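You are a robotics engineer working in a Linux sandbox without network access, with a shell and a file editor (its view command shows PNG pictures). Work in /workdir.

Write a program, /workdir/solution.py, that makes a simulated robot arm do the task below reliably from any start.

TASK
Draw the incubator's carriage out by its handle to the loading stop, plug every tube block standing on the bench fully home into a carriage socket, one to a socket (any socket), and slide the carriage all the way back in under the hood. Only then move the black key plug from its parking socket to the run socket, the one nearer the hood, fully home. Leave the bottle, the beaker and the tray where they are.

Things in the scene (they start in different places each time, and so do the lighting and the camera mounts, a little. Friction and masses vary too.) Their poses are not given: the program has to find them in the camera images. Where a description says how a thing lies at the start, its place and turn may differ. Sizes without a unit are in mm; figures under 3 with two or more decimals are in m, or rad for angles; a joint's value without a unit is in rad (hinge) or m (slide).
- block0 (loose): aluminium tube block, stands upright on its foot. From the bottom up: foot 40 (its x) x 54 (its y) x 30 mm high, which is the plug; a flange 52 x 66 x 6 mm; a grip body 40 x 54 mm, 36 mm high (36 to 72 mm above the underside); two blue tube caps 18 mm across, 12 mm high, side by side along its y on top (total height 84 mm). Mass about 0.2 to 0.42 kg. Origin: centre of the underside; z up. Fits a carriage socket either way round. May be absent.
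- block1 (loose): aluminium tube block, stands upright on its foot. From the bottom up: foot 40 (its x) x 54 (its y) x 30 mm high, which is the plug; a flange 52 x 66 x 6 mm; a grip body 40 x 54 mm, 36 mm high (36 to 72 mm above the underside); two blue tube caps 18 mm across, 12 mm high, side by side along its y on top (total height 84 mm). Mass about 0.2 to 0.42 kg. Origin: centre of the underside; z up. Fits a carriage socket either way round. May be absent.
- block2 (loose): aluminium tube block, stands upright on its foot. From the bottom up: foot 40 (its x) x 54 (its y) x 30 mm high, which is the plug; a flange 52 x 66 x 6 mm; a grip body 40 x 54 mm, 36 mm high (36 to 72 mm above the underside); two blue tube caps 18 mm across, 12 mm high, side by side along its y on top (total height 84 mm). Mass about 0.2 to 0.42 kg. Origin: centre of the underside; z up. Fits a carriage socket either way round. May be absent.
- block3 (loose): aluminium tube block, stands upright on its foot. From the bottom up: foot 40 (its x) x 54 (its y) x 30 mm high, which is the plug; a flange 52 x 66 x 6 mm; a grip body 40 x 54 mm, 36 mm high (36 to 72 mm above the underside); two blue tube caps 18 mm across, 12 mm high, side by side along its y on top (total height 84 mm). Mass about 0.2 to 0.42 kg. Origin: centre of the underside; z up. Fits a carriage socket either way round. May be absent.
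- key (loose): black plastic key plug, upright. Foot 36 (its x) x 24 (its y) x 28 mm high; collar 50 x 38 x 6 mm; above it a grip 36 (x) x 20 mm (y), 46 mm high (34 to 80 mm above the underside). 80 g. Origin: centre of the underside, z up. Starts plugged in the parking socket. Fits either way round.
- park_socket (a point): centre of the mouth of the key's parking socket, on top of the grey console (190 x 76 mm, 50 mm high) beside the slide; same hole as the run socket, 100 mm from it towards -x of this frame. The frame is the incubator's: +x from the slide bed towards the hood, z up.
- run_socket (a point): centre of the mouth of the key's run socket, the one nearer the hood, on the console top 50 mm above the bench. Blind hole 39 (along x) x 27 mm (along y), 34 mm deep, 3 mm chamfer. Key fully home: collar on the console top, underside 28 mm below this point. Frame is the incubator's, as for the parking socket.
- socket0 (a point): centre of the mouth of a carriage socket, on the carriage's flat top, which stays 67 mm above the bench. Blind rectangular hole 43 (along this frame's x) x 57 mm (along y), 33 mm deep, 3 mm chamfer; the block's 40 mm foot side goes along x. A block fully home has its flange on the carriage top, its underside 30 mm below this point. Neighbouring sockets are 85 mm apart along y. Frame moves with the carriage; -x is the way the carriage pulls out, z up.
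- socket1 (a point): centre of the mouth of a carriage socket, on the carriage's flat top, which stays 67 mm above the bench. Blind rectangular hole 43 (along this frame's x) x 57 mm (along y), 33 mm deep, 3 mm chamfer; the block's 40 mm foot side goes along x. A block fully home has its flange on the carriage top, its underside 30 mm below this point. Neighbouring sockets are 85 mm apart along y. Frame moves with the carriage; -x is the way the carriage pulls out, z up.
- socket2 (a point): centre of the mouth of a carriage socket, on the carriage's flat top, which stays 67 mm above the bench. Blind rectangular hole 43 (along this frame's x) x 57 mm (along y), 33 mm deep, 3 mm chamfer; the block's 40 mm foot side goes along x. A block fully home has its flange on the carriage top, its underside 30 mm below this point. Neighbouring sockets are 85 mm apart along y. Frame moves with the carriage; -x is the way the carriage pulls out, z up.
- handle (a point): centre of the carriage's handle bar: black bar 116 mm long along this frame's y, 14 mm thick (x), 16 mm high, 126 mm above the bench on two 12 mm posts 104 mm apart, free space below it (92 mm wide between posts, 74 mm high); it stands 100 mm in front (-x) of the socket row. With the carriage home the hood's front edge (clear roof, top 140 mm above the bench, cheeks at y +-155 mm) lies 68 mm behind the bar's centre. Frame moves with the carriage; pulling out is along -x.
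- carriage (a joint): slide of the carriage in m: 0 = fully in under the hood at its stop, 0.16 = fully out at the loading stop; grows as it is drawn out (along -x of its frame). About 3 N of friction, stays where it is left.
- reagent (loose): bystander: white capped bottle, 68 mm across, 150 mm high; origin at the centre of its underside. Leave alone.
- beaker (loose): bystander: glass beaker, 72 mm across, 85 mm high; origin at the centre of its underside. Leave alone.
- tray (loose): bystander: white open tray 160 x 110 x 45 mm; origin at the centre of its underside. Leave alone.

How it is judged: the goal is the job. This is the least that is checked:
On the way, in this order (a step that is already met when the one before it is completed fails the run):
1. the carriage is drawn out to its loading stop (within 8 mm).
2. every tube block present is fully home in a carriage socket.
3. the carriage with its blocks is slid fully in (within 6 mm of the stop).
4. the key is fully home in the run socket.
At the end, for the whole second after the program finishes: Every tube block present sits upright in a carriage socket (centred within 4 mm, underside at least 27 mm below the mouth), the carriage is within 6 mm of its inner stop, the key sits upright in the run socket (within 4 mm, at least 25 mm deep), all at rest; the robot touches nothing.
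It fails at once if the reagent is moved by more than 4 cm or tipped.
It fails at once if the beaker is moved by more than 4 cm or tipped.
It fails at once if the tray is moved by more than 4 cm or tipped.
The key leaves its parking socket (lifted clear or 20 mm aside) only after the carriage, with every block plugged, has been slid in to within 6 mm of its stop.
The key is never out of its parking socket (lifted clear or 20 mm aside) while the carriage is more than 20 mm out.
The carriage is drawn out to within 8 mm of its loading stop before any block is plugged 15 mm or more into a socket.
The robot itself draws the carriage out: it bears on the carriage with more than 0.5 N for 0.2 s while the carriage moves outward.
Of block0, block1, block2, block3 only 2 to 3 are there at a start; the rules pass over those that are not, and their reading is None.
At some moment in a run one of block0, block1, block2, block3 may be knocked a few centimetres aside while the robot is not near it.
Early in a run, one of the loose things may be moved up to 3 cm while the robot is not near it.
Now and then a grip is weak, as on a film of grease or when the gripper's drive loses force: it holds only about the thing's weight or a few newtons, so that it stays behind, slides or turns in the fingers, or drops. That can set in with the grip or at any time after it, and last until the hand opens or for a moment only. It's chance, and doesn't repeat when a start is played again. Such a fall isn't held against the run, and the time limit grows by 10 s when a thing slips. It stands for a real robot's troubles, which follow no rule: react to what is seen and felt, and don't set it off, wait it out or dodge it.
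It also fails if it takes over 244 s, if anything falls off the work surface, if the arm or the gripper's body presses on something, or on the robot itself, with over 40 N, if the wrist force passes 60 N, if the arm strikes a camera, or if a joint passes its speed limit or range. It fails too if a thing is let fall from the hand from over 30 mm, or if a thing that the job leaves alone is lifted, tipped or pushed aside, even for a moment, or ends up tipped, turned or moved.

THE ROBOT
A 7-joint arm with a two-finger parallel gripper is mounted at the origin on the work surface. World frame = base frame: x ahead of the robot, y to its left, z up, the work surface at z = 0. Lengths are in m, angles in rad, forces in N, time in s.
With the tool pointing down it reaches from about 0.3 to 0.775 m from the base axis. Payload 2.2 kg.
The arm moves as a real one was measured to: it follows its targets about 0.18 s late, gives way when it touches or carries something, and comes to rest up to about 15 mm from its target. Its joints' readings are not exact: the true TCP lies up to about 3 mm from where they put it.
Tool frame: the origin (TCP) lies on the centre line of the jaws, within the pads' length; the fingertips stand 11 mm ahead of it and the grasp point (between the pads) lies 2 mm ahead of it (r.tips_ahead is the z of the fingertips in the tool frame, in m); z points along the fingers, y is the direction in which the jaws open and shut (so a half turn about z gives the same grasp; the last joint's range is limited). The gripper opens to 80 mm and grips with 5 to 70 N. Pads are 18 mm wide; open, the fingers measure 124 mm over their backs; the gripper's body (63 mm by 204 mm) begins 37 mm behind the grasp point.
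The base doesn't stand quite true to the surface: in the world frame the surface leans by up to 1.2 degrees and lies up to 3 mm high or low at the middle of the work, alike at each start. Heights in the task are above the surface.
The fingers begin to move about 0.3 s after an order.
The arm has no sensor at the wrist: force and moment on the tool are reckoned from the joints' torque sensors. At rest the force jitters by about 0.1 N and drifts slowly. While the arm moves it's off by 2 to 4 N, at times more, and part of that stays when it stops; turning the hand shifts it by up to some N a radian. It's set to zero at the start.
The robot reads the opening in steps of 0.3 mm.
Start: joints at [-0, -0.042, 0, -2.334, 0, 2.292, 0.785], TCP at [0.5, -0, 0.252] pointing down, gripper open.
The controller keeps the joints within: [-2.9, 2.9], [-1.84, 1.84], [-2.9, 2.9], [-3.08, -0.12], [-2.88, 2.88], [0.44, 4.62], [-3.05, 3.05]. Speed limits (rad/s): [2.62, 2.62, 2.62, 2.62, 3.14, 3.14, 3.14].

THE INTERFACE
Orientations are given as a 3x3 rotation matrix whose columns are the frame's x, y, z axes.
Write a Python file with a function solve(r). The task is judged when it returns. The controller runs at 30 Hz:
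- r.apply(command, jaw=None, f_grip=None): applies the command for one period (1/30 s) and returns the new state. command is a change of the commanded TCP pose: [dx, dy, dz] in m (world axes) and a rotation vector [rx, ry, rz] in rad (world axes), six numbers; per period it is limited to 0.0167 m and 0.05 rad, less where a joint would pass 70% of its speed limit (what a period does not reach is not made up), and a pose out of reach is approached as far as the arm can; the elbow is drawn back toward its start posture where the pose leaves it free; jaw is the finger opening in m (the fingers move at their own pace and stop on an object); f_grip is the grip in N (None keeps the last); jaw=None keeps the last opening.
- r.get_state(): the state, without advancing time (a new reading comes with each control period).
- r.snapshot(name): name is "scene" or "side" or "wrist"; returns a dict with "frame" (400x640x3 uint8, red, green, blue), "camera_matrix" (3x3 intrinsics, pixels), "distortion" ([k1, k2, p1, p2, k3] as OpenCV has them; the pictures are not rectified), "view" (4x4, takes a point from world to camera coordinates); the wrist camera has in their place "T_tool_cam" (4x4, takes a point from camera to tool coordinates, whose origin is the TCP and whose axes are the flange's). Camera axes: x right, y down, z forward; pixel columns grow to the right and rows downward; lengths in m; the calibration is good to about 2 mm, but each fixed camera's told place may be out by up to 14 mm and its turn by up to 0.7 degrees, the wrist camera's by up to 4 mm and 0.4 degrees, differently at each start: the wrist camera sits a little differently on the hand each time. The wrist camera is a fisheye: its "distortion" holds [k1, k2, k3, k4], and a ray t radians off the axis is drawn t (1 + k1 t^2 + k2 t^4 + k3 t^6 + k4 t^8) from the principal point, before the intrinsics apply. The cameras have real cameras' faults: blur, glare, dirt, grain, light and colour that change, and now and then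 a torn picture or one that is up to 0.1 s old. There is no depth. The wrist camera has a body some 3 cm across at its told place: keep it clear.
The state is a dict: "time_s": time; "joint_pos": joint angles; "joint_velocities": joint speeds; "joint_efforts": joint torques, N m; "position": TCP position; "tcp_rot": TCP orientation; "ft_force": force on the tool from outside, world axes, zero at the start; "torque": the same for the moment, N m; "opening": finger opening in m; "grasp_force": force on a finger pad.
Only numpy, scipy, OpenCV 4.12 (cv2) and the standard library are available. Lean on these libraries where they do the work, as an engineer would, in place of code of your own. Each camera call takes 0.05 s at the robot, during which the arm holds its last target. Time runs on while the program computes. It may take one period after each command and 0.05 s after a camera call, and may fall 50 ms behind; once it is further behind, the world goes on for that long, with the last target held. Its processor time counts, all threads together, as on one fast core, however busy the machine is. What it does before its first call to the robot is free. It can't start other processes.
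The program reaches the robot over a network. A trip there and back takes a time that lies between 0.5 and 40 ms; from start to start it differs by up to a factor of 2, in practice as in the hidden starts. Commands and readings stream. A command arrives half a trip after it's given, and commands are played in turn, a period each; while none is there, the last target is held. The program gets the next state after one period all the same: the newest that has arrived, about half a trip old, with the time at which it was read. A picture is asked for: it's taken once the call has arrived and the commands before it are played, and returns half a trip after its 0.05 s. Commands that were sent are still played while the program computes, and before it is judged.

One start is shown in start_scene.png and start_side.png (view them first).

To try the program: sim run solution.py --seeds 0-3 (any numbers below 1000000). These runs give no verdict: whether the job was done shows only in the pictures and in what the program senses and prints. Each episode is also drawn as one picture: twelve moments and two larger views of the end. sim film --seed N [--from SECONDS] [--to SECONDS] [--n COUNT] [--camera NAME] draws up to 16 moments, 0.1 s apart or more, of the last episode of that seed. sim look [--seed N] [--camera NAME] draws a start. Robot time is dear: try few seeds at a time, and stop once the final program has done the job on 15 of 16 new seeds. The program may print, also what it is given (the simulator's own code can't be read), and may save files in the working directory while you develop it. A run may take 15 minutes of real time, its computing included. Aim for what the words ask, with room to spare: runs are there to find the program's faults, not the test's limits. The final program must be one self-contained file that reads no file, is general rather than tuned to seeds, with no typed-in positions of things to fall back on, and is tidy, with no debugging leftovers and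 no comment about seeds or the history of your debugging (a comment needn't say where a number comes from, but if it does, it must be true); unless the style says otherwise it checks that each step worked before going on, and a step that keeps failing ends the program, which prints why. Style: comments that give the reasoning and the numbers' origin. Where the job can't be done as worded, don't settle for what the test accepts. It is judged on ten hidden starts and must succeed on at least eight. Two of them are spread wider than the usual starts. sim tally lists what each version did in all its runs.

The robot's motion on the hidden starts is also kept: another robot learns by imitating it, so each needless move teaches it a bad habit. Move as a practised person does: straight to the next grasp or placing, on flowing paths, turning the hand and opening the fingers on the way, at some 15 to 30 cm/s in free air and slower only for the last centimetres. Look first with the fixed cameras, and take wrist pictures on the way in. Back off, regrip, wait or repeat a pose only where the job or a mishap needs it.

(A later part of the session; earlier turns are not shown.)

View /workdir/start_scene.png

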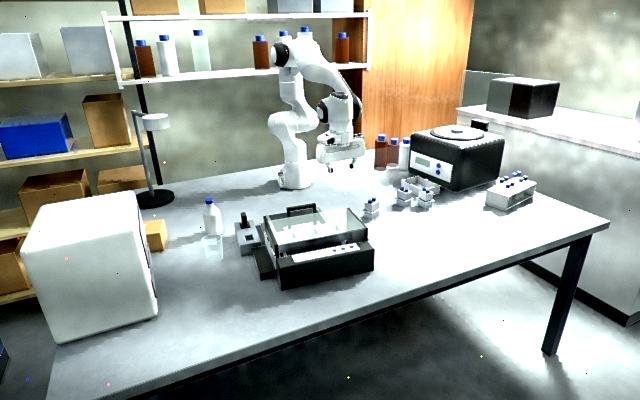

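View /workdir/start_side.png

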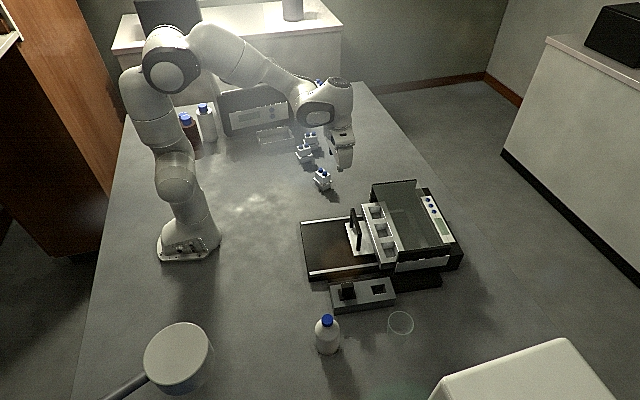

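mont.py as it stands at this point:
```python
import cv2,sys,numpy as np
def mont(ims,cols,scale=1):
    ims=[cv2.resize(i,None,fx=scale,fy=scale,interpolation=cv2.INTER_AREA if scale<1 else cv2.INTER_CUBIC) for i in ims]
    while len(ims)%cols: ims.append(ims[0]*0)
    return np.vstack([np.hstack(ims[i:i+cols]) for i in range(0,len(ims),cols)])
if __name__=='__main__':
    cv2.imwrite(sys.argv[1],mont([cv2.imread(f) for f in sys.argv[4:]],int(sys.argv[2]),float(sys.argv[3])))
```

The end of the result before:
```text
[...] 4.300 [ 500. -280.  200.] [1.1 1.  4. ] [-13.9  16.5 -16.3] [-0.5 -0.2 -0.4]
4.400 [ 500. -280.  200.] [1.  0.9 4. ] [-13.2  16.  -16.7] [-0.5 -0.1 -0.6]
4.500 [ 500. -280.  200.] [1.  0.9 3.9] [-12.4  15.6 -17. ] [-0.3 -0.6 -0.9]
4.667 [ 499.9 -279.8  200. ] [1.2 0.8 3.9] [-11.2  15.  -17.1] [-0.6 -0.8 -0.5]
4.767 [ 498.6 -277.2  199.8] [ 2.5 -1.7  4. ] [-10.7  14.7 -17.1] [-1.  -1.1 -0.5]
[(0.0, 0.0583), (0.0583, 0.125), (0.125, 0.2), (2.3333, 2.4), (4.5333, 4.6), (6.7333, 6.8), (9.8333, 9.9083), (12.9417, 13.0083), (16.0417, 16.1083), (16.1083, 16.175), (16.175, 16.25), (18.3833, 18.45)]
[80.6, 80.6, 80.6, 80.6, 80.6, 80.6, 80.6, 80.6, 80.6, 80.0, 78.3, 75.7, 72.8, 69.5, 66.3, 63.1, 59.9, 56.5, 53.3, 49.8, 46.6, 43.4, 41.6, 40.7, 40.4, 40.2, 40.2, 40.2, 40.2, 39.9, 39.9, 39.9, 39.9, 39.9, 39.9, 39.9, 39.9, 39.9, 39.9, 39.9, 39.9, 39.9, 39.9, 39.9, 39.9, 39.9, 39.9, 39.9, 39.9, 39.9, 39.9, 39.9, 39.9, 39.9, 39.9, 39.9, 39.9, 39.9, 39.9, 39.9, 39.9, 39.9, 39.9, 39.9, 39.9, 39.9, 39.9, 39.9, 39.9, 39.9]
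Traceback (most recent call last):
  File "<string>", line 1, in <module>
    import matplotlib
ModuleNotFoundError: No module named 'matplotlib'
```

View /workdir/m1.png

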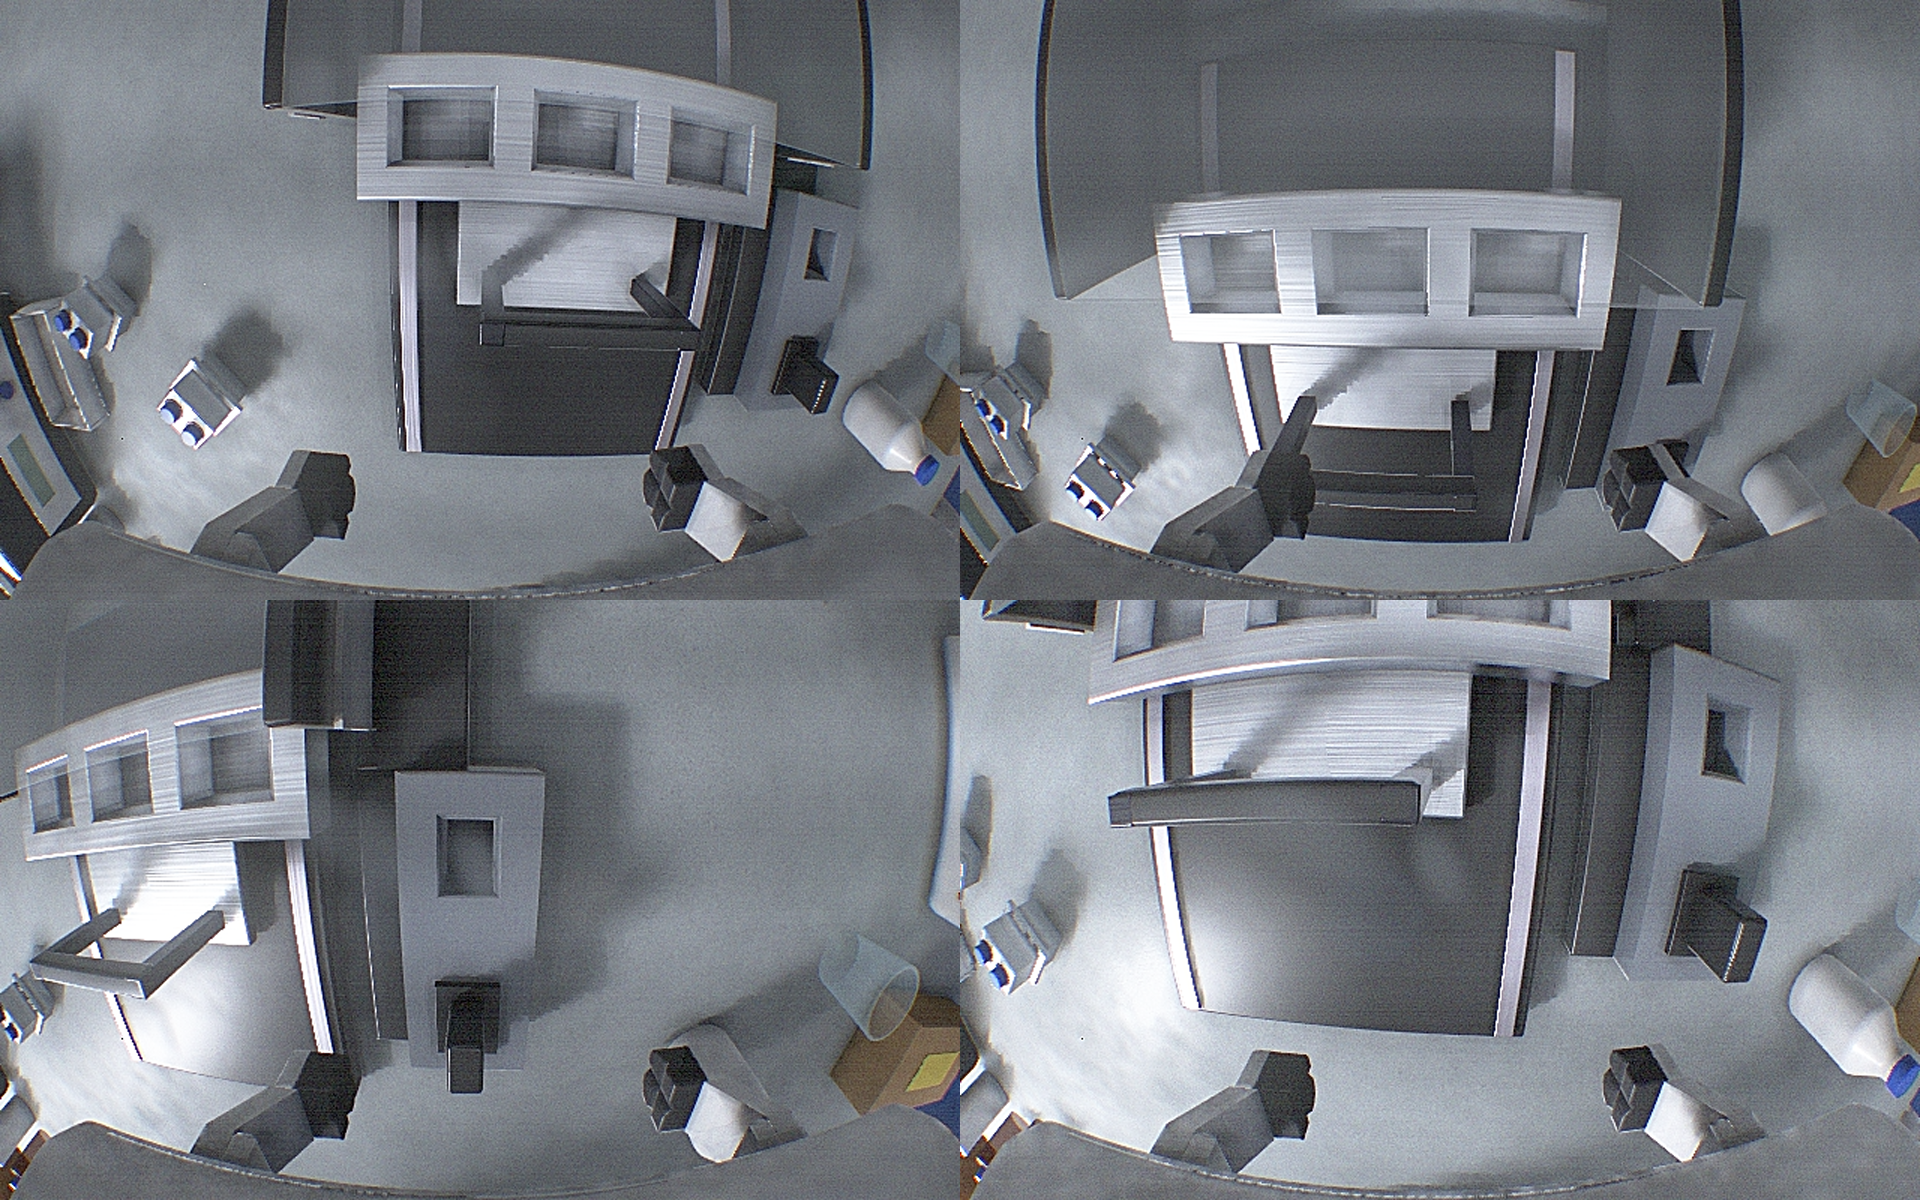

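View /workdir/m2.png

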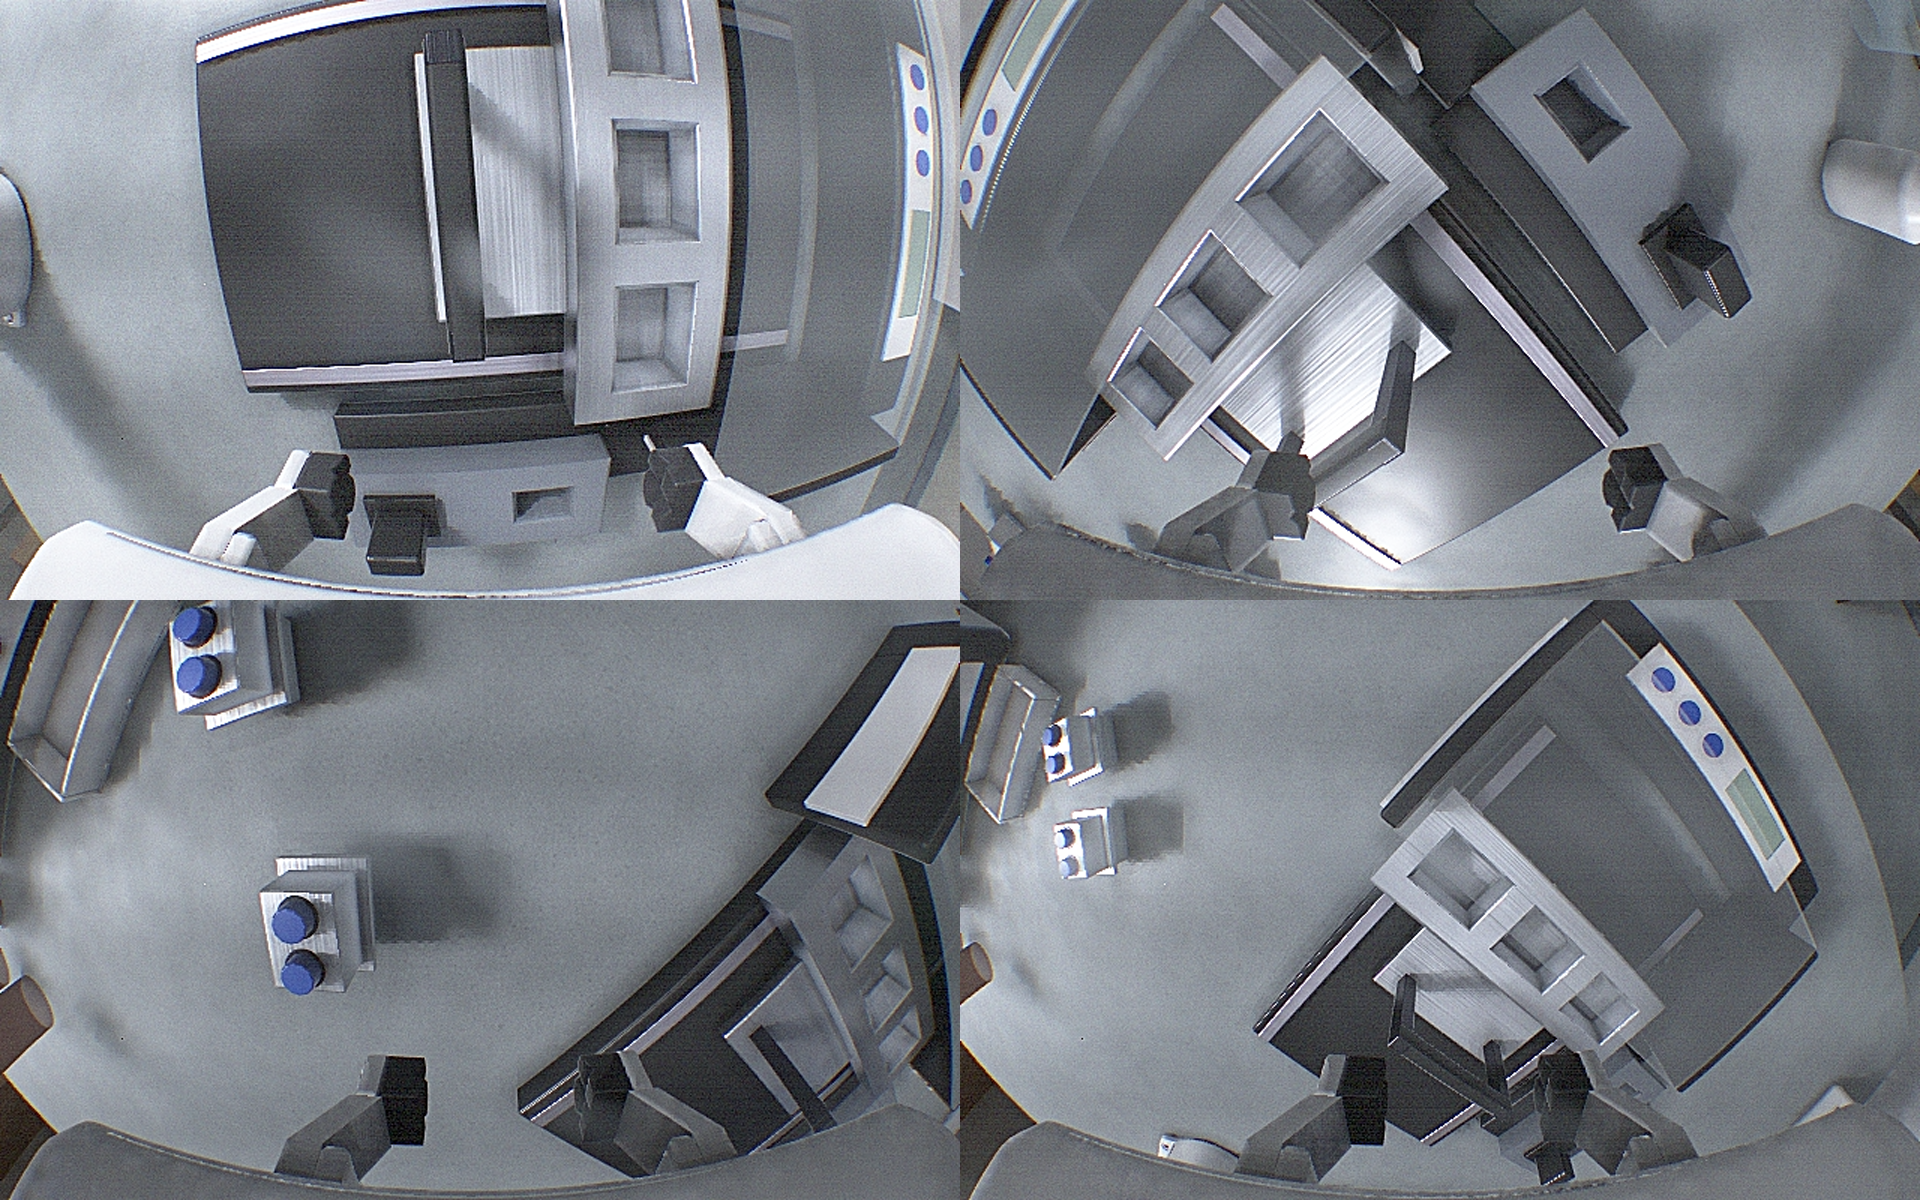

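```bash
cd /workdir; cat > tri.py <<'E'
import pickle,cv2,numpy as np,glob
from scipy.optimize import least_squares
np.set_printoptions(suppress=True,linewidth=200,precision=1)
log,sn=pickle.load(open(glob.glob('data/p1_*')[0],'rb'))
W=[s for s in sn if s['name']=='wrist']
def cam(s):
    T=np.eye(4);T[:3,:3]=s['st']['tcp_rot'];T[:3,3]=s['st']['position'];return T@s['T_tool_cam']
def ray(i,p):
    s=W[i];u=(np.array([p[0]%960,p[1]%600])+.5)/1.5-.5
    x=cv2.fisheye.undistortPoints(u.reshape(1,1,2),s['camera_matrix'],s['distortion']).ravel()
    T=cam(s);d=T[:3,:3]@np.r_[x,1];return T[:3,3],d/np.linalg.norm(d)
P=dict(
cFL={0:(357,199),1:(1170,342),5:(1168,461),7:(1371,878)},
cFR={0:(768,228),1:(1601,350),2:(309,838),3:(1609,680),4:(575,425),5:(1447,188),7:(1623,1059)},
cBL={0:(358,57),1:(1153,203),7:(1453,788)},
cBR={0:(777,103),1:(1622,199),4:(713,408),5:(1322,55),7:(1664,1006)},
tFL={0:(457,304),7:(1373,977),4:(414,54)},
tFR={1:(1493,430),2:(250,945),3:(1464,816),4:(439,321),5:(1450,350)},
rLi={0:(421,451),3:(1199,1009),4:(197,62)},rLo={0:(407,451),3:(1183,1007),4:(197,45)},
rRi={3:(1494,1035),4:(244,371),0:(653,454)},rRo={3:(1513,1036),4:(247,387)},
bedR={3:(1524,1036),4:(248,392)},bedL={0:(399,450),7:(1253,1030),6:(518,1088)},
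kFL={2:(396,771),3:(1674,645),4:(608,449)},kFR={2:(545,771),3:(1781,681),5:(1585,8),1:(1746,298)},
kNL={2:(412,1067),3:(1628,978),5:(1664,345)},
run={2:(468,856),3:(1727,738),4:(541,506),5:(1582,111),1:(1688,356),0:(821,254)},
key={2:(465,1070),3:(1746,948),5:(1727,287),4:(395,566)},
hbar={0:(585,333),3:(1266,809)},
hoodR={1:(1712,305),0:(864,167),2:(270,725)},hoodL={0:(270,105),1:(1062,297),7:(1396,826)},
btn={4:(921,119),7:(1689,712),5:(975,157)},
)
X={}
for k,o in P.items():
    A=np.zeros((3,3));b=np.zeros(3);rs=[ray(i,p) for i,p in o.items()]
    for c,d in rs: M=np.eye(3)-np.outer(d,d);A+=M;b+=M@c
    x=np.linalg.solve(A,b);X[k]=x
    P[k]=[np.linalg.norm(np.cross(x-c,d))*1e3 for c,d in rs]
O=(X['cFL']+X['cFR']+X['cBL']+X['cBR'])/4;O[2]=0
y=X['cFL']-X['cFR']+X['cBL']-X['cBR'];y[2]=0;y/=np.linalg.norm(y);R=np.c_[np.cross(y,[0,0,1]),y,[0,0,1]]
print(O*1e3,np.degrees(np.arctan2(R[1,0],R[0,0])))
for k in X: print(k,R.T@(X[k]-O)*1e3,np.array(P[k]))
E
python3 tri.py
```

```text
[592.7 -59.6   0. ] -1.52997871035794
cFL [-45.1 135.   65.5] [1.1 2.  4.3 4.2]
cFR [ -42.6 -135.2   75.8] [ 2.   3.8  5.7  7.3  6.4  5.6 27.7]
cBL [ 45.1 134.4  64.7] [1.4 1.2 1.9]
cBR [  42.6 -134.2   73.9] [0.7 0.8 2.3 3.4 1.7]
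tFL [-118.7   74.7   40.9] [0.8 2.5 2.4]
tFR [-120.9  -73.8   45.3] [3.  1.7 1.4 2.1 0.9]
rLi [-258.3  104.7   30.5] [1.4 0.9 1.2]
rLo [-255.7  115.9   34.3] [1.  0.8 0.6]
rRi [-257.7 -101.2   37.4] [0.4 0.5 0.5]
rRo [-260.7 -114.3   35. ] [0. 0.]
bedR [-268.7 -124.6   24.2] [0.2 0.2]
bedL [-265.1  125.1   10.1] [ 6.5  7.2 12.6]
kFL [ -17.1 -176.3   48.1] [2.3 2.3 2.8]
kFR [ -18.4 -252.5   57.1] [0.2 1.8 2.6 1.6]
kNL [-207.8 -176.3   51.2] [2.  0.8 1.3]
run [ -62.3 -213.4   55.4] [1.6 1.6 1.  1.  0.8 2.1]
key [-162.  -211.7  105.8] [1.7 1.7 2.2 0.8]
hbar [-107.7    2.5  113.7] [0.1 0.1]
hoodR [   7.3 -151.9  146.5] [1.3 1.5 2.7]
hoodL [ 11.3 153.  140.9] [3.9 1.7 2.9]
btn [205.   61.2  95.6] [2.8 3.9 1.3]
```

```bash
cd /workdir; cat > v2.py <<'E'
import pickle,cv2,numpy as np,glob
from mont import mont
log,sn=pickle.load(open(glob.glob('data/p1_*')[0],'rb'))
w=[s['frame'][...,::-1] for s in sn if s['name']=='wrist']
cv2.imwrite('m1.png',mont([w[4][60:260,260:500],w[2][100:340,220:420].transpose(1,0,2).copy(),w[6][110:310,100:340],w[3][120:320,80:320]],2,4))
E
python3 v2.py
```

View /workdir/m1.png

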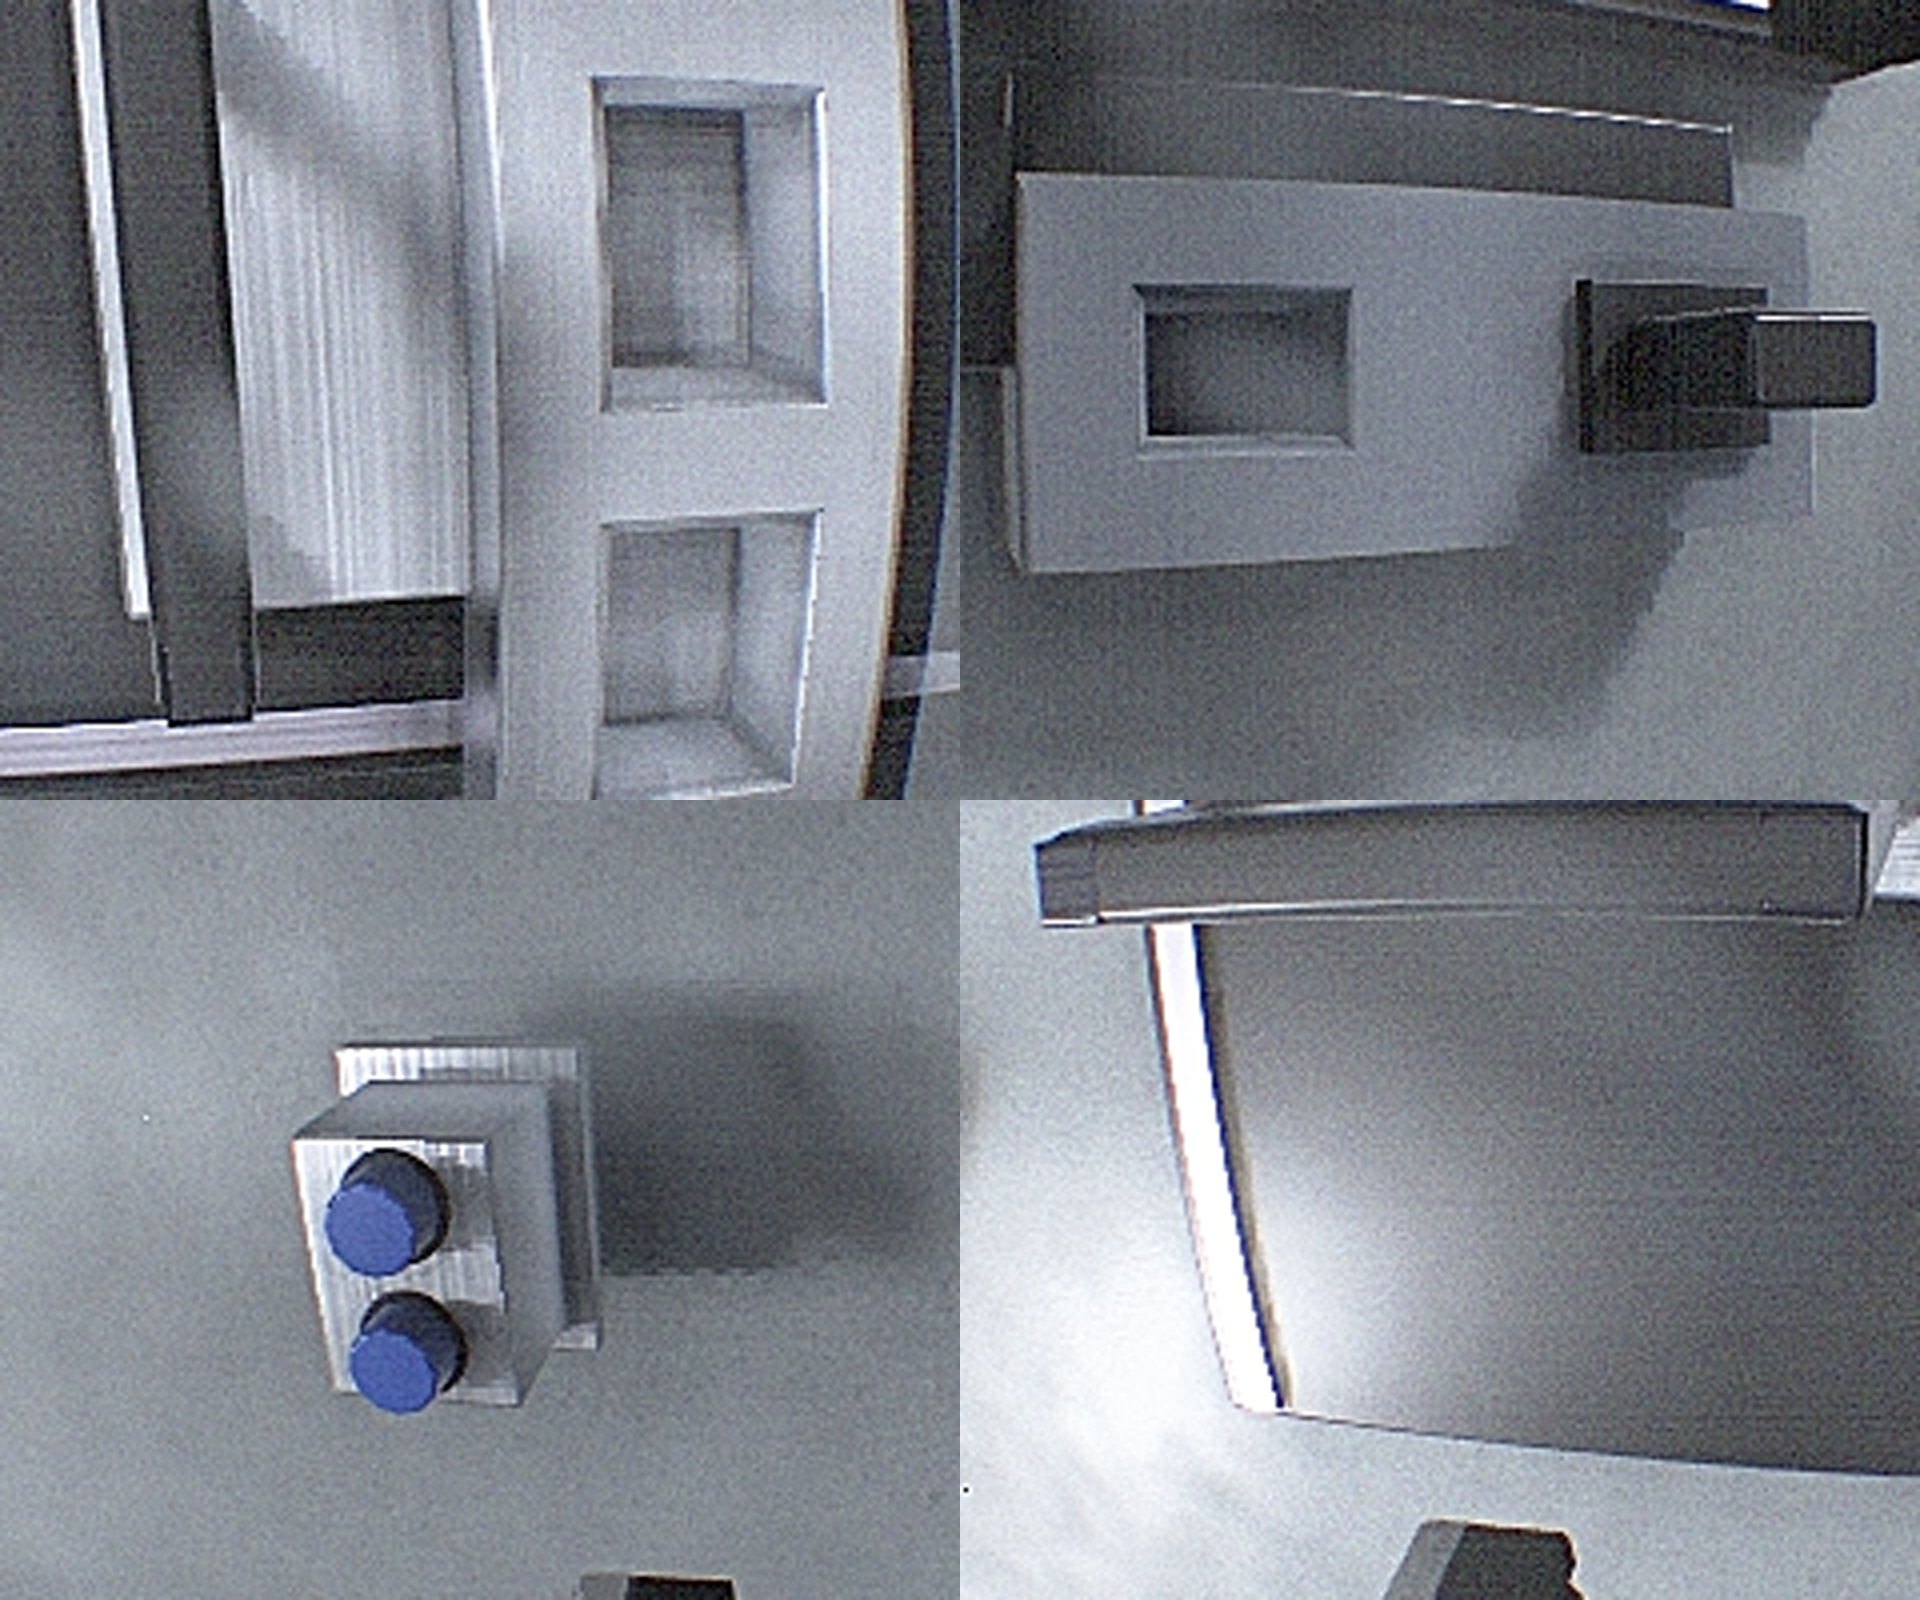

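```bash
cd /workdir; cat > dyn.py <<'E'
import pickle,numpy as np,glob
from scipy.spatial.transform import Rotation as Ro
np.set_printoptions(suppress=True,linewidth=220,precision=1)
DH=[(0,.333,0),(0,0,-np.pi/2),(0,.316,np.pi/2),(.0825,0,np.pi/2),(-.0825,.384,-np.pi/2),(0,0,np.pi/2),(.088,0,np.pi/2)]
def fk(q,L=.107+.1034):
    T=np.eye(4);Z=[];O=[]
    for (a,d,al),t in zip(DH,q):
        ca,sa,c,s=np.cos(al),np.sin(al),np.cos(t),np.sin(t)
        T=T@np.array([[c,-s,0,a],[s*ca,c*ca,-sa,-d*sa],[s*sa,c*sa,ca,d*ca],[0,0,0,1]]);Z.append(T[:3,2]);O.append(T[:3,3])
    p=T[:3,3]+T[:3,2]*L;R=T[:3,:3]@Ro.from_euler('z',-np.pi/4).as_matrix()
    J=np.array([np.r_[np.cross(z,p-o),z] for z,o in zip(Z,O)]).T
    return p,R,J
if __name__=='__main__':
  log,sn=pickle.load(open(glob.glob('data/p1_*')[0],'rb'))
  for l in log[::100]: print((fk(l['joint_pos'])[0]-l['position'])*1e3)
  for l in log[:280:3]:
    p,R,J=fk(l['joint_pos']);e=np.r_[l['cp']-l['position'],Ro.from_matrix(l['cR']@l['tcp_rot'].T).as_rotvec()]
    Jr=J.copy();Jr[:,2]*=.3
    dq=np.linalg.pinv(Jr)@e;dq[2]*=.3
    print('%.2f'%l['time_s'],np.round(dq*1e3).astype(int),np.round(l['joint_velocities']*1e3).astype(int),np.round(l['joint_pos']*1e3).astype(int))
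E
python3 dyn.py
```

```text
[ 0.   0.  -2.2]
[-0.  -0.  -2.2]
[-0.   0.  -2.2]
[ 0.   0.  -2.2]
[-0.   0.  -2.2]
[ 0.1 -0.  -2.2]
0.23 [0 0 0 0 0 0 0] [ 0  0 -1 -1 -1 -2  0] [    0   -43     0 -2334     0  2292   785]
0.33 [-2  3  0  2  0  0 -2] [ 0 -2  0 -2 -2  2 -1] [    0   -43     0 -2333     0  2292   785]
0.43 [-8 12 -1 10  0  2 -9] [ 0 -1  1  0 -1  3 -1] [    0   -43     0 -2333     0  2292   785]
0.53 [-20  30  -2  26   0   4 -22] [ -1   2 -11   1   0   0  -3] [    0   -43     0 -2334     0  2292   785]
0.63 [-35  57  -3  49   0   8 -42] [-16  34 -50  21   1   1   1] [   -1   -41    -3 -2333     0  2292   785]
0.73 [-48  84  -5  74   0  11 -65] [-60 133 -77 116   1  22 -53] [   -4   -33    -9 -2327     0  2294   784]
0.83 [-55 105  -5  94   2  10 -81] [-109  245 -105  224    0   39 -166] [  -13   -14   -18 -2310     0  2297   773]
0.93 [-56 117  -5 108   6   7 -88] [-143  343 -115  314   -2   35 -229] [  -26    15   -29 -2283     0  2301   753]
1.03 [-52 119  -4 114  10   2 -87] [-159  402 -103  381    1   20 -252] [  -41    53   -40 -2248     0  2303   728]
1.13 [-44 111  -3 111  14  -2 -81] [-156  417  -85  404    2    1 -238] [  -58    94   -50 -2208     0  2304   704]
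1.23 [-34  94  -2 100  18  -7 -72] [-145  392  -53  383   -2   -1 -202] [  -73   135   -57 -2169     0  2304   682]
1.33 [-24  72  -1  81  20 -10 -61] [-120  326  -29  322    3    1 -152] [  -86   171   -61 -2133     0  2304   664]
1.43 [-15  48   0  60  20 -12 -51] [-85 234  -3 236   3   1 -91] [  -96   199   -62 -2105     0  2304   652]
1.53 [ -9  30   1  42  20 -13 -44] [-38 137   1 145   1   1 -43] [ -103   217   -62 -2085     0  2304   645]
1.63 [ -7  21   1  32  20 -13 -41] [ -7  56  -1  67   2  -1 -14] [ -105   227   -62 -2075     0  2304   642]
1.73 [ -7  18   1  28  20 -13 -41] [-1  8 -3 20  0  1 -2] [ -105   230   -62 -2071     0  2304   641]
1.83 [ -7  18   1  27  20 -13 -41] [ 0 -1  0  9 -1  1 -4] [ -105   230   -62 -2070     0  2304   641]
1.93 [ -7  18   1  26  20 -13 -41] [-2  3  1  2  0  0  3] [ -105   230   -62 -2069     0  2304   641]
2.03 [ -7  18   1  26  20 -13 -41] [-2 -2 -1  3  0  1  0] [ -105   230   -62 -2069     0  2304   641]
2.13 [ -7  18   1  26  20 -13 -41] [-2  0  1  3 -1  0 -1] [ -105   230   -62 -2069     0  2304   641]
2.23 [ -7  18   1  26  20 -13 -41] [-9  2  7  2 -2  1 -2] [ -105   230   -62 -2069     0  2304   641]
2.33 [ -7  18   1  26  20 -14 -40] [-14  -1  13   1   2  -1   0] [ -106   230   -61 -2069     0  2304   641]
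2.50 [ -8  17   1  25  19 -13 -41] [-9 -2  9  0  0 -4  2] [ -108   230   -59 -2069     0  2304   641]
2.60 [-15  15   0  20  19 -10 -49] [-17   4  12   0  -1   2  -5] [ -109   230   -58 -2069     0  2304   641]
2.70 [-30   9  -1   9  19  -4 -65] [-42   1   1  -2  -1   1 -49] [ -112   230   -58 -2069     0  2304   639]
2.80 [-50   1  -2  -8  19   5 -86] [-120    0   -2   -2   -2    1 -129] [ -120   230   -58 -2069     0  2304   631]
2.90 [ -70   -8   -4  -29   19   16 -107] [-218    3  -14    0   -1    1 -237] [ -137   230   -58 -2069     0  2304   613]
3.00 [ -85  -15   -5  -45   20   28 -124] [-271    1  -88  -38    0   -2 -350] [ -162   230   -63 -2071     0  2304   584]
3.10 [ -92  -18   -5  -52   22   38 -134] [-327    1 -140  -74    2    3 -453] [ -192   230   -74 -2076     0  2304   544]
3.20 [ -91  -15   -5  -49   26   43 -137] [-363    0 -154  -83    1   53 -503] [ -227   230   -88 -2085     0  2307   496]
3.30 [ -81   -9   -4  -38   31   40 -130] [-365    2 -146  -78   12   73 -509] [ -264   230  -103 -2093     0  2314   445]
3.40 [ -65   -1   -3  -26   33   35 -116] [-339    3 -114  -55   35   61 -470] [ -300   230  -116 -2100     3  2320   396]
3.50 [-46   4  -1 -17  34  30 -96] [-279   19  -72  -24   36   42 -379] [ -331   231  -125 -2104     6  2325   353]
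3.60 [-26   5   0 -12  33  26 -73] [-207   24  -25    1   24   24 -262] [ -356   234  -130 -2105     9  2329   321]
3.70 [-11   4   1 -11  31  23 -55] [-116   18    1   -2    8   21 -139] [ -373   236  -131 -2105    11  2331   301]
3.80 [ -5   3   1 -11  31  22 -47] [-26  10  -1   0  -1   4 -45] [ -379   237  -131 -2105    11  2332   293]
3.90 [ -5   2   1 -11  31  21 -45] [ 0  2 11  1 -3  1 -2] [ -380   237  -130 -2105    11  2332   291]
4.00 [ -6   2   1 -11  31  21 -44] [-2 -1 18 -3 -2  2  0] [ -380   237  -129 -2105    11  2333   290]
4.10 [ -7   2   1 -11  30  21 -44] [-17   0  29  -1  -1   0  -3] [ -381   237  -127 -2105    11  2333   290]
4.20 [ -8   2   1 -11  29  21 -43] [-27  -3  33   1  -1   6   4] [ -384   237  -123 -2105    11  2333   290]
4.30 [ -8   2   1 -11  28  21 -42] [-36   1  34   1   1   3   1] [ -387   237  -120 -2105    11  2333   290]
4.40 [ -7   2   1 -11  27  21 -41] [-36   0  36   2   0   2   0] [ -391   237  -116 -2105    11  2333   291]
4.50 [ -7   2   1 -11  25  21 -41] [-35   1  35   2   2   3  -1] [ -395   237  -112 -2105    11  2333   291]
4.67 [ -7   1   1 -12  24  21 -39] [-24  -2  25   0   0   0   3] [ -400   237  -107 -2105    11  2333   291]
4.77 [ -4  -5   1 -21  22  24 -35] [-23   1  25   0   0  -1   0] [ -403   237  -104 -2105    11  2333   290]
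4.87 [  4 -21   1 -46  19  33 -25] [-19  -1  31 -15  -2  10  -1] [ -405   237  -101 -2105    11  2334   290]
4.97 [ 15 -50   2 -85  14  45  -8] [ -2  -1  50 -77   0  56  -1] [ -406   237   -97 -2110    11  2337   290]
5.07 [  28  -86    2 -131    8   58   16] [   2  -72  101 -220   -1  117   -1] [ -406   235   -90 -2124    11  2345   290]
5.17 [  41 -119    3 -171    1   68   44] [   8 -200  149 -389    0  158   69] [ -406   221   -77 -2154    11  2359   292]
5.27 [  51 -140    3 -196   -5   75   65] [  82 -330  154 -532    0  179  195] [ -401   195   -62 -2201    11  2376   305]
5.37 [  56 -148    4 -203   -8   77   76] [ 145 -426  168 -626   -2  187  289] [ -390   157   -46 -2259    11  2394   330]
5.47 [  54 -142    4 -192  -10   73   78] [ 177 -467  183 -658    1  184  336] [ -373   112   -29 -2324    11  2413   361]
5.57 [  47 -126    4 -167  -10   64   73] [ 176 -459  180 -624    3  167  340] [ -355    65   -11 -2388    11  2430   395]
5.67 [  35 -103    3 -133   -8   52   61] [ 156 -406  153 -535    1  139  300] [ -338    22     6 -2446    11  2446   427]
5.77 [ 22 -78   2 -96  -7  41  46] [ 114 -324  110 -415    0  110  227] [ -325   -14    19 -2494    11  2458   454]
5.87 [  9 -54   1 -64  -6  31  31] [  67 -218   53 -278    1   72  135] [ -316   -41    28 -2529    11  2467   472]
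5.97 [  2 -37   0 -43  -6  24  22] [  25 -121    9 -144   -1   48   50] [ -311   -58    31 -2550    11  2473   481]
6.07 [  1 -29   0 -33  -6  21  19] [  0 -48   2 -58  -2  20   9] [ -310   -67    31 -2560    11  2476   484]
6.17 [  1 -27   0 -29  -6  19  19] [  0  -6   0 -13   3  10   5] [ -311   -69    31 -2563    11  2478   484]
6.27 [  1 -26   0 -29  -6  18  18] [ 1 -1  2 -4  1  5  3] [ -311   -69    31 -2563    11  2478   485]
6.37 [  1 -27   0 -29  -6  18  18] [-1  2  1  2  2 -1  3] [ -311   -69    31 -2564    11  2479   485]
6.47 [  1 -26   0 -29  -6  18  18] [-2 -1 -2  2 -2  2  1] [ -311   -69    31 -2564    11  2479   485]
6.57 [  1 -26   0 -29  -6  18  18] [ 1  1  4 -1  1 -1 -1] [ -311   -69    31 -2563    11  2479   485]
6.67 [  1 -26   0 -29  -6  18  18] [ 0  0  0  2  0  2 -1] [ -311   -69    31 -2564    11  2479   485]
6.83 [  1 -26   0 -29  -6  18  18] [ 1  0  2  2 -1  2 -1] [ -310   -69    31 -2564    11  2479   485]
6.93 [  2 -26   0 -28  -6  18  15] [-1  2  1  1  0 -1  1] [ -311   -69    31 -2564    11  2479   485]
7.03 [  2 -25   0 -26  -6  17   3] [ 0  0  0  1 -1  0 -1] [ -311   -69    31 -2564    11  2479   485]
7.13 [  3 -21   0 -22  -7  16 -21] [ 8  1 -1  2 -2  4 -1] [ -310   -69    31 -2564    11  2479   485]
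7.23 [  3 -16   0 -15  -7  13 -61] [ 29   2  -1  -2   0   6 -11] [ -308   -69    31 -2563    11  2479   485]
7.33 [   1   -9   -1   -4   -8    9 -107] [  37    0   -2   -2   -1   12 -236] [ -305   -69    31 -2564    11  2480   473]
7.43 [   0    1   -1    9   -9    4 -147] [  34   -2    2   -1    0   16 -441] [ -301   -69    31 -2563    11  2482   439]
7.53 [   0   12   -1   25  -10   -2 -184] [  33    4    1    5    0   14 -628] [ -298   -69    31 -2563    11  2483   386]
7.63 [   0   26   -1   41  -11   -7 -216] [  42    0  -11   48   -1    0 -797] [ -294   -69    30 -2561    11  2484   315]
7.73 [   0   40   -2   54  -10  -13 -244] [  47   10  -12   82   -3    0 -943] [ -289   -69    29 -2554    11  2484   228]
7.83 [   0   53   -2   65   -9  -19 -266] [   45    53   -10   130    -3    -3 -1060] [ -284   -66    28 -2543    11  2484   127]
7.93 [   0   60   -2   72   -8  -26 -280] [   43   108    -4   161    -4     1 -1145] [ -280   -58    27 -2529    10  2484    17]
8.03 [  -1   62   -1   77   -7  -32 -286] [   33   148     0   192    -1   -20 -1195] [ -276   -45    27 -2511    10  2483  -101]
8.13 [  -1   61   -1   78   -7  -36 -283] [   28   163     2   211    -2   -41 -1211] [ -273   -29    27 -2490    10  2480  -222]
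8.23 [  -2   59    0   76   -8  -37 -270] [   24   163     0   218    -1   -57 -1183] [ -270   -13    27 -2469    10  2475  -342]
8.33 [  -2   55    0   73   -9  -37 -250] [   20   150     4   210    -1   -62 -1118] [ -268     2    27 -2448    10  2469  -457]
8.43 [  -1   50    0   68   -9  -37 -224] [   17   134    -3   193    -4   -60 -1020] [ -266    17    27 -2428     9  2463  -564]
8.53 [  -1   46    0   62  -10  -35 -192] [  16  120    0  172   -2  -55 -886] [ -265    30    27 -2409     9  2457  -659]
8.63 [  -1   40    0   55  -11  -33 -157] [   6   99    0  143    0  -48 -736] [ -264    41    27 -2394     9  2452  -741]
8.73 [  -1   35    0   48  -11  -30 -121] [   6   81   -2  112   -2  -38 -570] [ -263    50    27 -2381     9  2447  -806]
8.83 [ -1  30   0  41 -12 -28 -88] [   3   60    1   85   -4  -29 -409] [ -262    57    27 -2371     9  2444  -855]
8.93 [ -1  25   0  35 -12 -26 -60] [   3   42   -1   54    3  -18 -258] [ -262    62    27 -2364     9  2442  -888]
9.03 [ -1  22   0  31 -13 -25 -41] [   1   24    0   31    2  -11 -138] [ -262    65    27 -2360     9  2440  -907]
9.13 [ -1  21   0  29 -13 -24 -31] [  5  11   3  10   2  -8 -60] [ -262    66    27 -2358     9  2440  -916]
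9.23 [ -1  20   0  29 -13 -24 -27] [  3   3   0   5  -1  -3 -27] [ -261    67    27 -2358     9  2439  -921]
9.33 [ -1  20   0  29 -13 -23 -25] [  1   2  -2   2  -1  -4 -10] [ -261    67    27 -2357     9  2439  -923]
9.43 [ -2  20   0  29 -13 -23 -24] [ 4  1  0 -2  1  0 -7] [ -261    67    27 -2357     9  2439  -923]
9.53 [ -2  20   0  28 -13 -23 -24] [-1  2  4 -1 -2  2 -3] [ -260    67    27 -2357     9  2439  -924]
9.63 [ -2  20   0  28 -13 -23 -24] [ 2  2  1  3 -1  2 -2] [ -260    67    27 -2357     9  2439  -924]
9.73 [ -2  20   0  28 -13 -23 -24] [ 4  0  1  5 -1  0 -3] [ -260    67    27 -2357     9  2439  -924]
```

```bash
cd /workdir; cat > dyn2.py <<'E'
from dyn import *
from scipy.optimize import least_squares
np.set_printoptions(precision=3)
log,sn=pickle.load(open(glob.glob('data/p1_*')[0],'rb'))
log=[l for l in log if l['time_s']<10]
t=np.array([l['time_s'] for l in log]);V=np.array([l['joint_velocities'] for l in log])
from scipy.signal import savgol_filter
A=np.gradient(savgol_filter(V,7,2,axis=0),t,axis=0)
CP=np.array([l['cp'] for l in log]);CR=Ro.from_matrix([l['cR'] for l in log]);CW=(CR*CR[0].inv()).as_rotvec()
Js=np.array([fk(l['joint_pos'],.2082)[2] for l in log]);P=np.array([l['position'] for l in log]);R=Ro.from_matrix([l['tcp_rot'] for l in log])
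Wt=np.diag([1,1,.3,1,1,1,1]);Ji=np.array([Wt@np.linalg.pinv(J@Wt) for J in Js])
Kq=np.array([40,30,50,25,35,25,10.]);
def res(x,show=0):
    d=x[0];kx=x[1];kr=x[2];f=x[3:10];D=x[10:17];dx=x[17];M=x[18:25];dr=x[25];off=x[26:33]
    cp=np.c_[[np.interp(t-d,t,c) for c in CP.T]].T;cw=np.c_[[np.interp(t-d,t,c) for c in CW.T]].T
    e=np.c_[cp-P,(Ro.from_rotvec(cw)*CR[0]*R.inv()).as_rotvec()]
    tau=Kq*np.einsum('nij,nj->ni',Ji,e)+np.einsum('nji,nj->ni',Js,e*np.repeat([kx,kr],3))
    r=tau-f*np.sign(V)-D*V-M*A-np.einsum('nji,nj->ni',Js,np.einsum('nij,nj->ni',Js,V)*np.repeat([dx,dr],3))
    m=abs(V)>.03;m[:,[0,2]]&=(abs(V[:,0]+V[:,2])>.04)[:,None]
    if show: print([r[m[:,j],j].std() for j in range(7)],m.sum(0));print(tau[[62,125,190,280]])
    return np.r_[r[m],off]
for kx,kr in((750,15),(400,15),(200,10),(0,0)):
  x0=np.r_[.1,kx,kr,np.ones(7),np.ones(7)*4,37,np.ones(7),2,np.zeros(7)]
  def g(y): y=y.copy();pen=[y[1]-kx,y[2]-kr,y[17]-kx/750*37 if kx!=400 else y[17]-37];return np.r_[res(y),pen]
  s=least_squares(g,x0,loss='soft_l1',f_scale=.2);x=s.x
  print(kx,s.cost,'d',x[0],'f',x[3:10],'D',x[10:17],'M',x[18:25],x[17],x[25]);res(x,1)
E
python3 dyn2.py
```

```text
750 26.901772870197227 d 0.13422913509016554 f [1.263 0.671 1.373 1.836 1.129 0.427 0.666] D [-0.559  5.057 -8.243  6.919  4.156 -7.273  0.646] M [ 2.276  0.747  2.505 -0.149 -0.237  0.269 -0.112] 36.93231132679462 1.2964330989744344
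[np.float64(0.6911226008476661), np.float64(0.28571911958749285), np.float64(0.8585086320841764), np.float64(0.3383909166286992), np.float64(0.0048525136225940095), np.float64(0.41790990317189436), np.float64(0.11583021462632409)] [ 80 101  71 128   7  75 145]
[[-0.618  0.3   -0.286  2.118  0.536  0.426 -0.722]
 [-0.595  1.676 -0.175 -1.566  0.848  0.305 -0.659]
 [-0.039 -1.141 -0.077 -1.857 -0.098 -0.078  0.353]
 [-0.442  0.629 -0.374  1.915 -0.976 -0.074 -0.703]]
400 15.323920544486802 d 0.090877382169242 f [0.837 0.796 0.862 1.186 1.137 0.633 0.67 ] D [ 2.578  5.353 -5.072  6.354  3.27  -1.9    1.094] M [ 2.057  0.694  1.993  0.329 -0.243 -0.189 -0.015] 34.837993683903846 1.930720562644328
[np.float64(0.4186880359239197), np.float64(0.20743059010600673), np.float64(0.5080329882809378), np.float64(0.24327239080060048), np.float64(0.003735183706125494), np.float64(0.14992086564729257), np.float64(0.10652337014208214)] [ 80 101  71 128   7  75 145]
[[-0.308  0.44   0.031  1.393  0.588  0.033 -0.722]
 [-0.332  0.854  0.072 -0.907  0.887  0.46  -0.659]
 [-0.076 -1.087 -0.113 -1.216 -0.102  0.278  0.352]
 [-0.066  0.718  0.008  1.25  -0.927 -0.415 -0.702]]
200 6.120492518172155 d 0.12135461492346562 f [0.416 0.691 0.356 0.835 1.054 0.573 0.532] D [ 3.379  4.48  -0.738  4.78   2.234  0.411  0.874] M [ 0.942  0.347  0.814  0.06  -0.191 -0.053 -0.064] 9.782141593179665 0.9370811121853931
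[np.float64(0.25244738081342966), np.float64(0.1335661180435931), np.float64(0.20710746128545596), np.float64(0.11255830547720974), np.float64(0.0012527951683527399), np.float64(0.03416228312066964), np.float64(0.09423197195430104)] [ 80 101  71 128   7  75 145]
[[-0.236  0.496  0.094  1.006  0.636 -0.165 -0.616]
 [-0.266  0.433  0.111 -0.571  0.9    0.51  -0.575]
 [-0.039 -0.978 -0.076 -0.928 -0.137  0.403  0.294]
 [-0.006  0.696  0.074  0.943 -0.756 -0.536 -0.548]]
0 2.7525932174091183 d 0.14219948583919112 f [0.264 0.581 0.039 0.501 1.041 0.496 0.271] D [2.282 3.69  0.171 3.152 2.569 2.916 0.794] M [ 0.252  0.122  0.038 -0.018 -0.074 -0.135 -0.04 ] -0.21414810624859887 -0.1065869009934557
[np.float64(0.10213191027506527), np.float64(0.08875146671989956), np.float64(0.024802801671151578), np.float64(0.10045418736355374), np.float64(0.0013789929985687528), np.float64(0.13629329172351923), np.float64(0.0690497367658709)] [ 80 101  71 128   7  75 145]
[[-0.271  0.528  0.037  0.645  0.703 -0.336 -0.404]
 [-0.283  0.059  0.048 -0.275  0.904  0.521 -0.407]
 [ 0.057 -0.79   0.016 -0.718 -0.203  0.45   0.178]
 [-0.1    0.601 -0.011  0.71  -0.443 -0.582 -0.238]]
```

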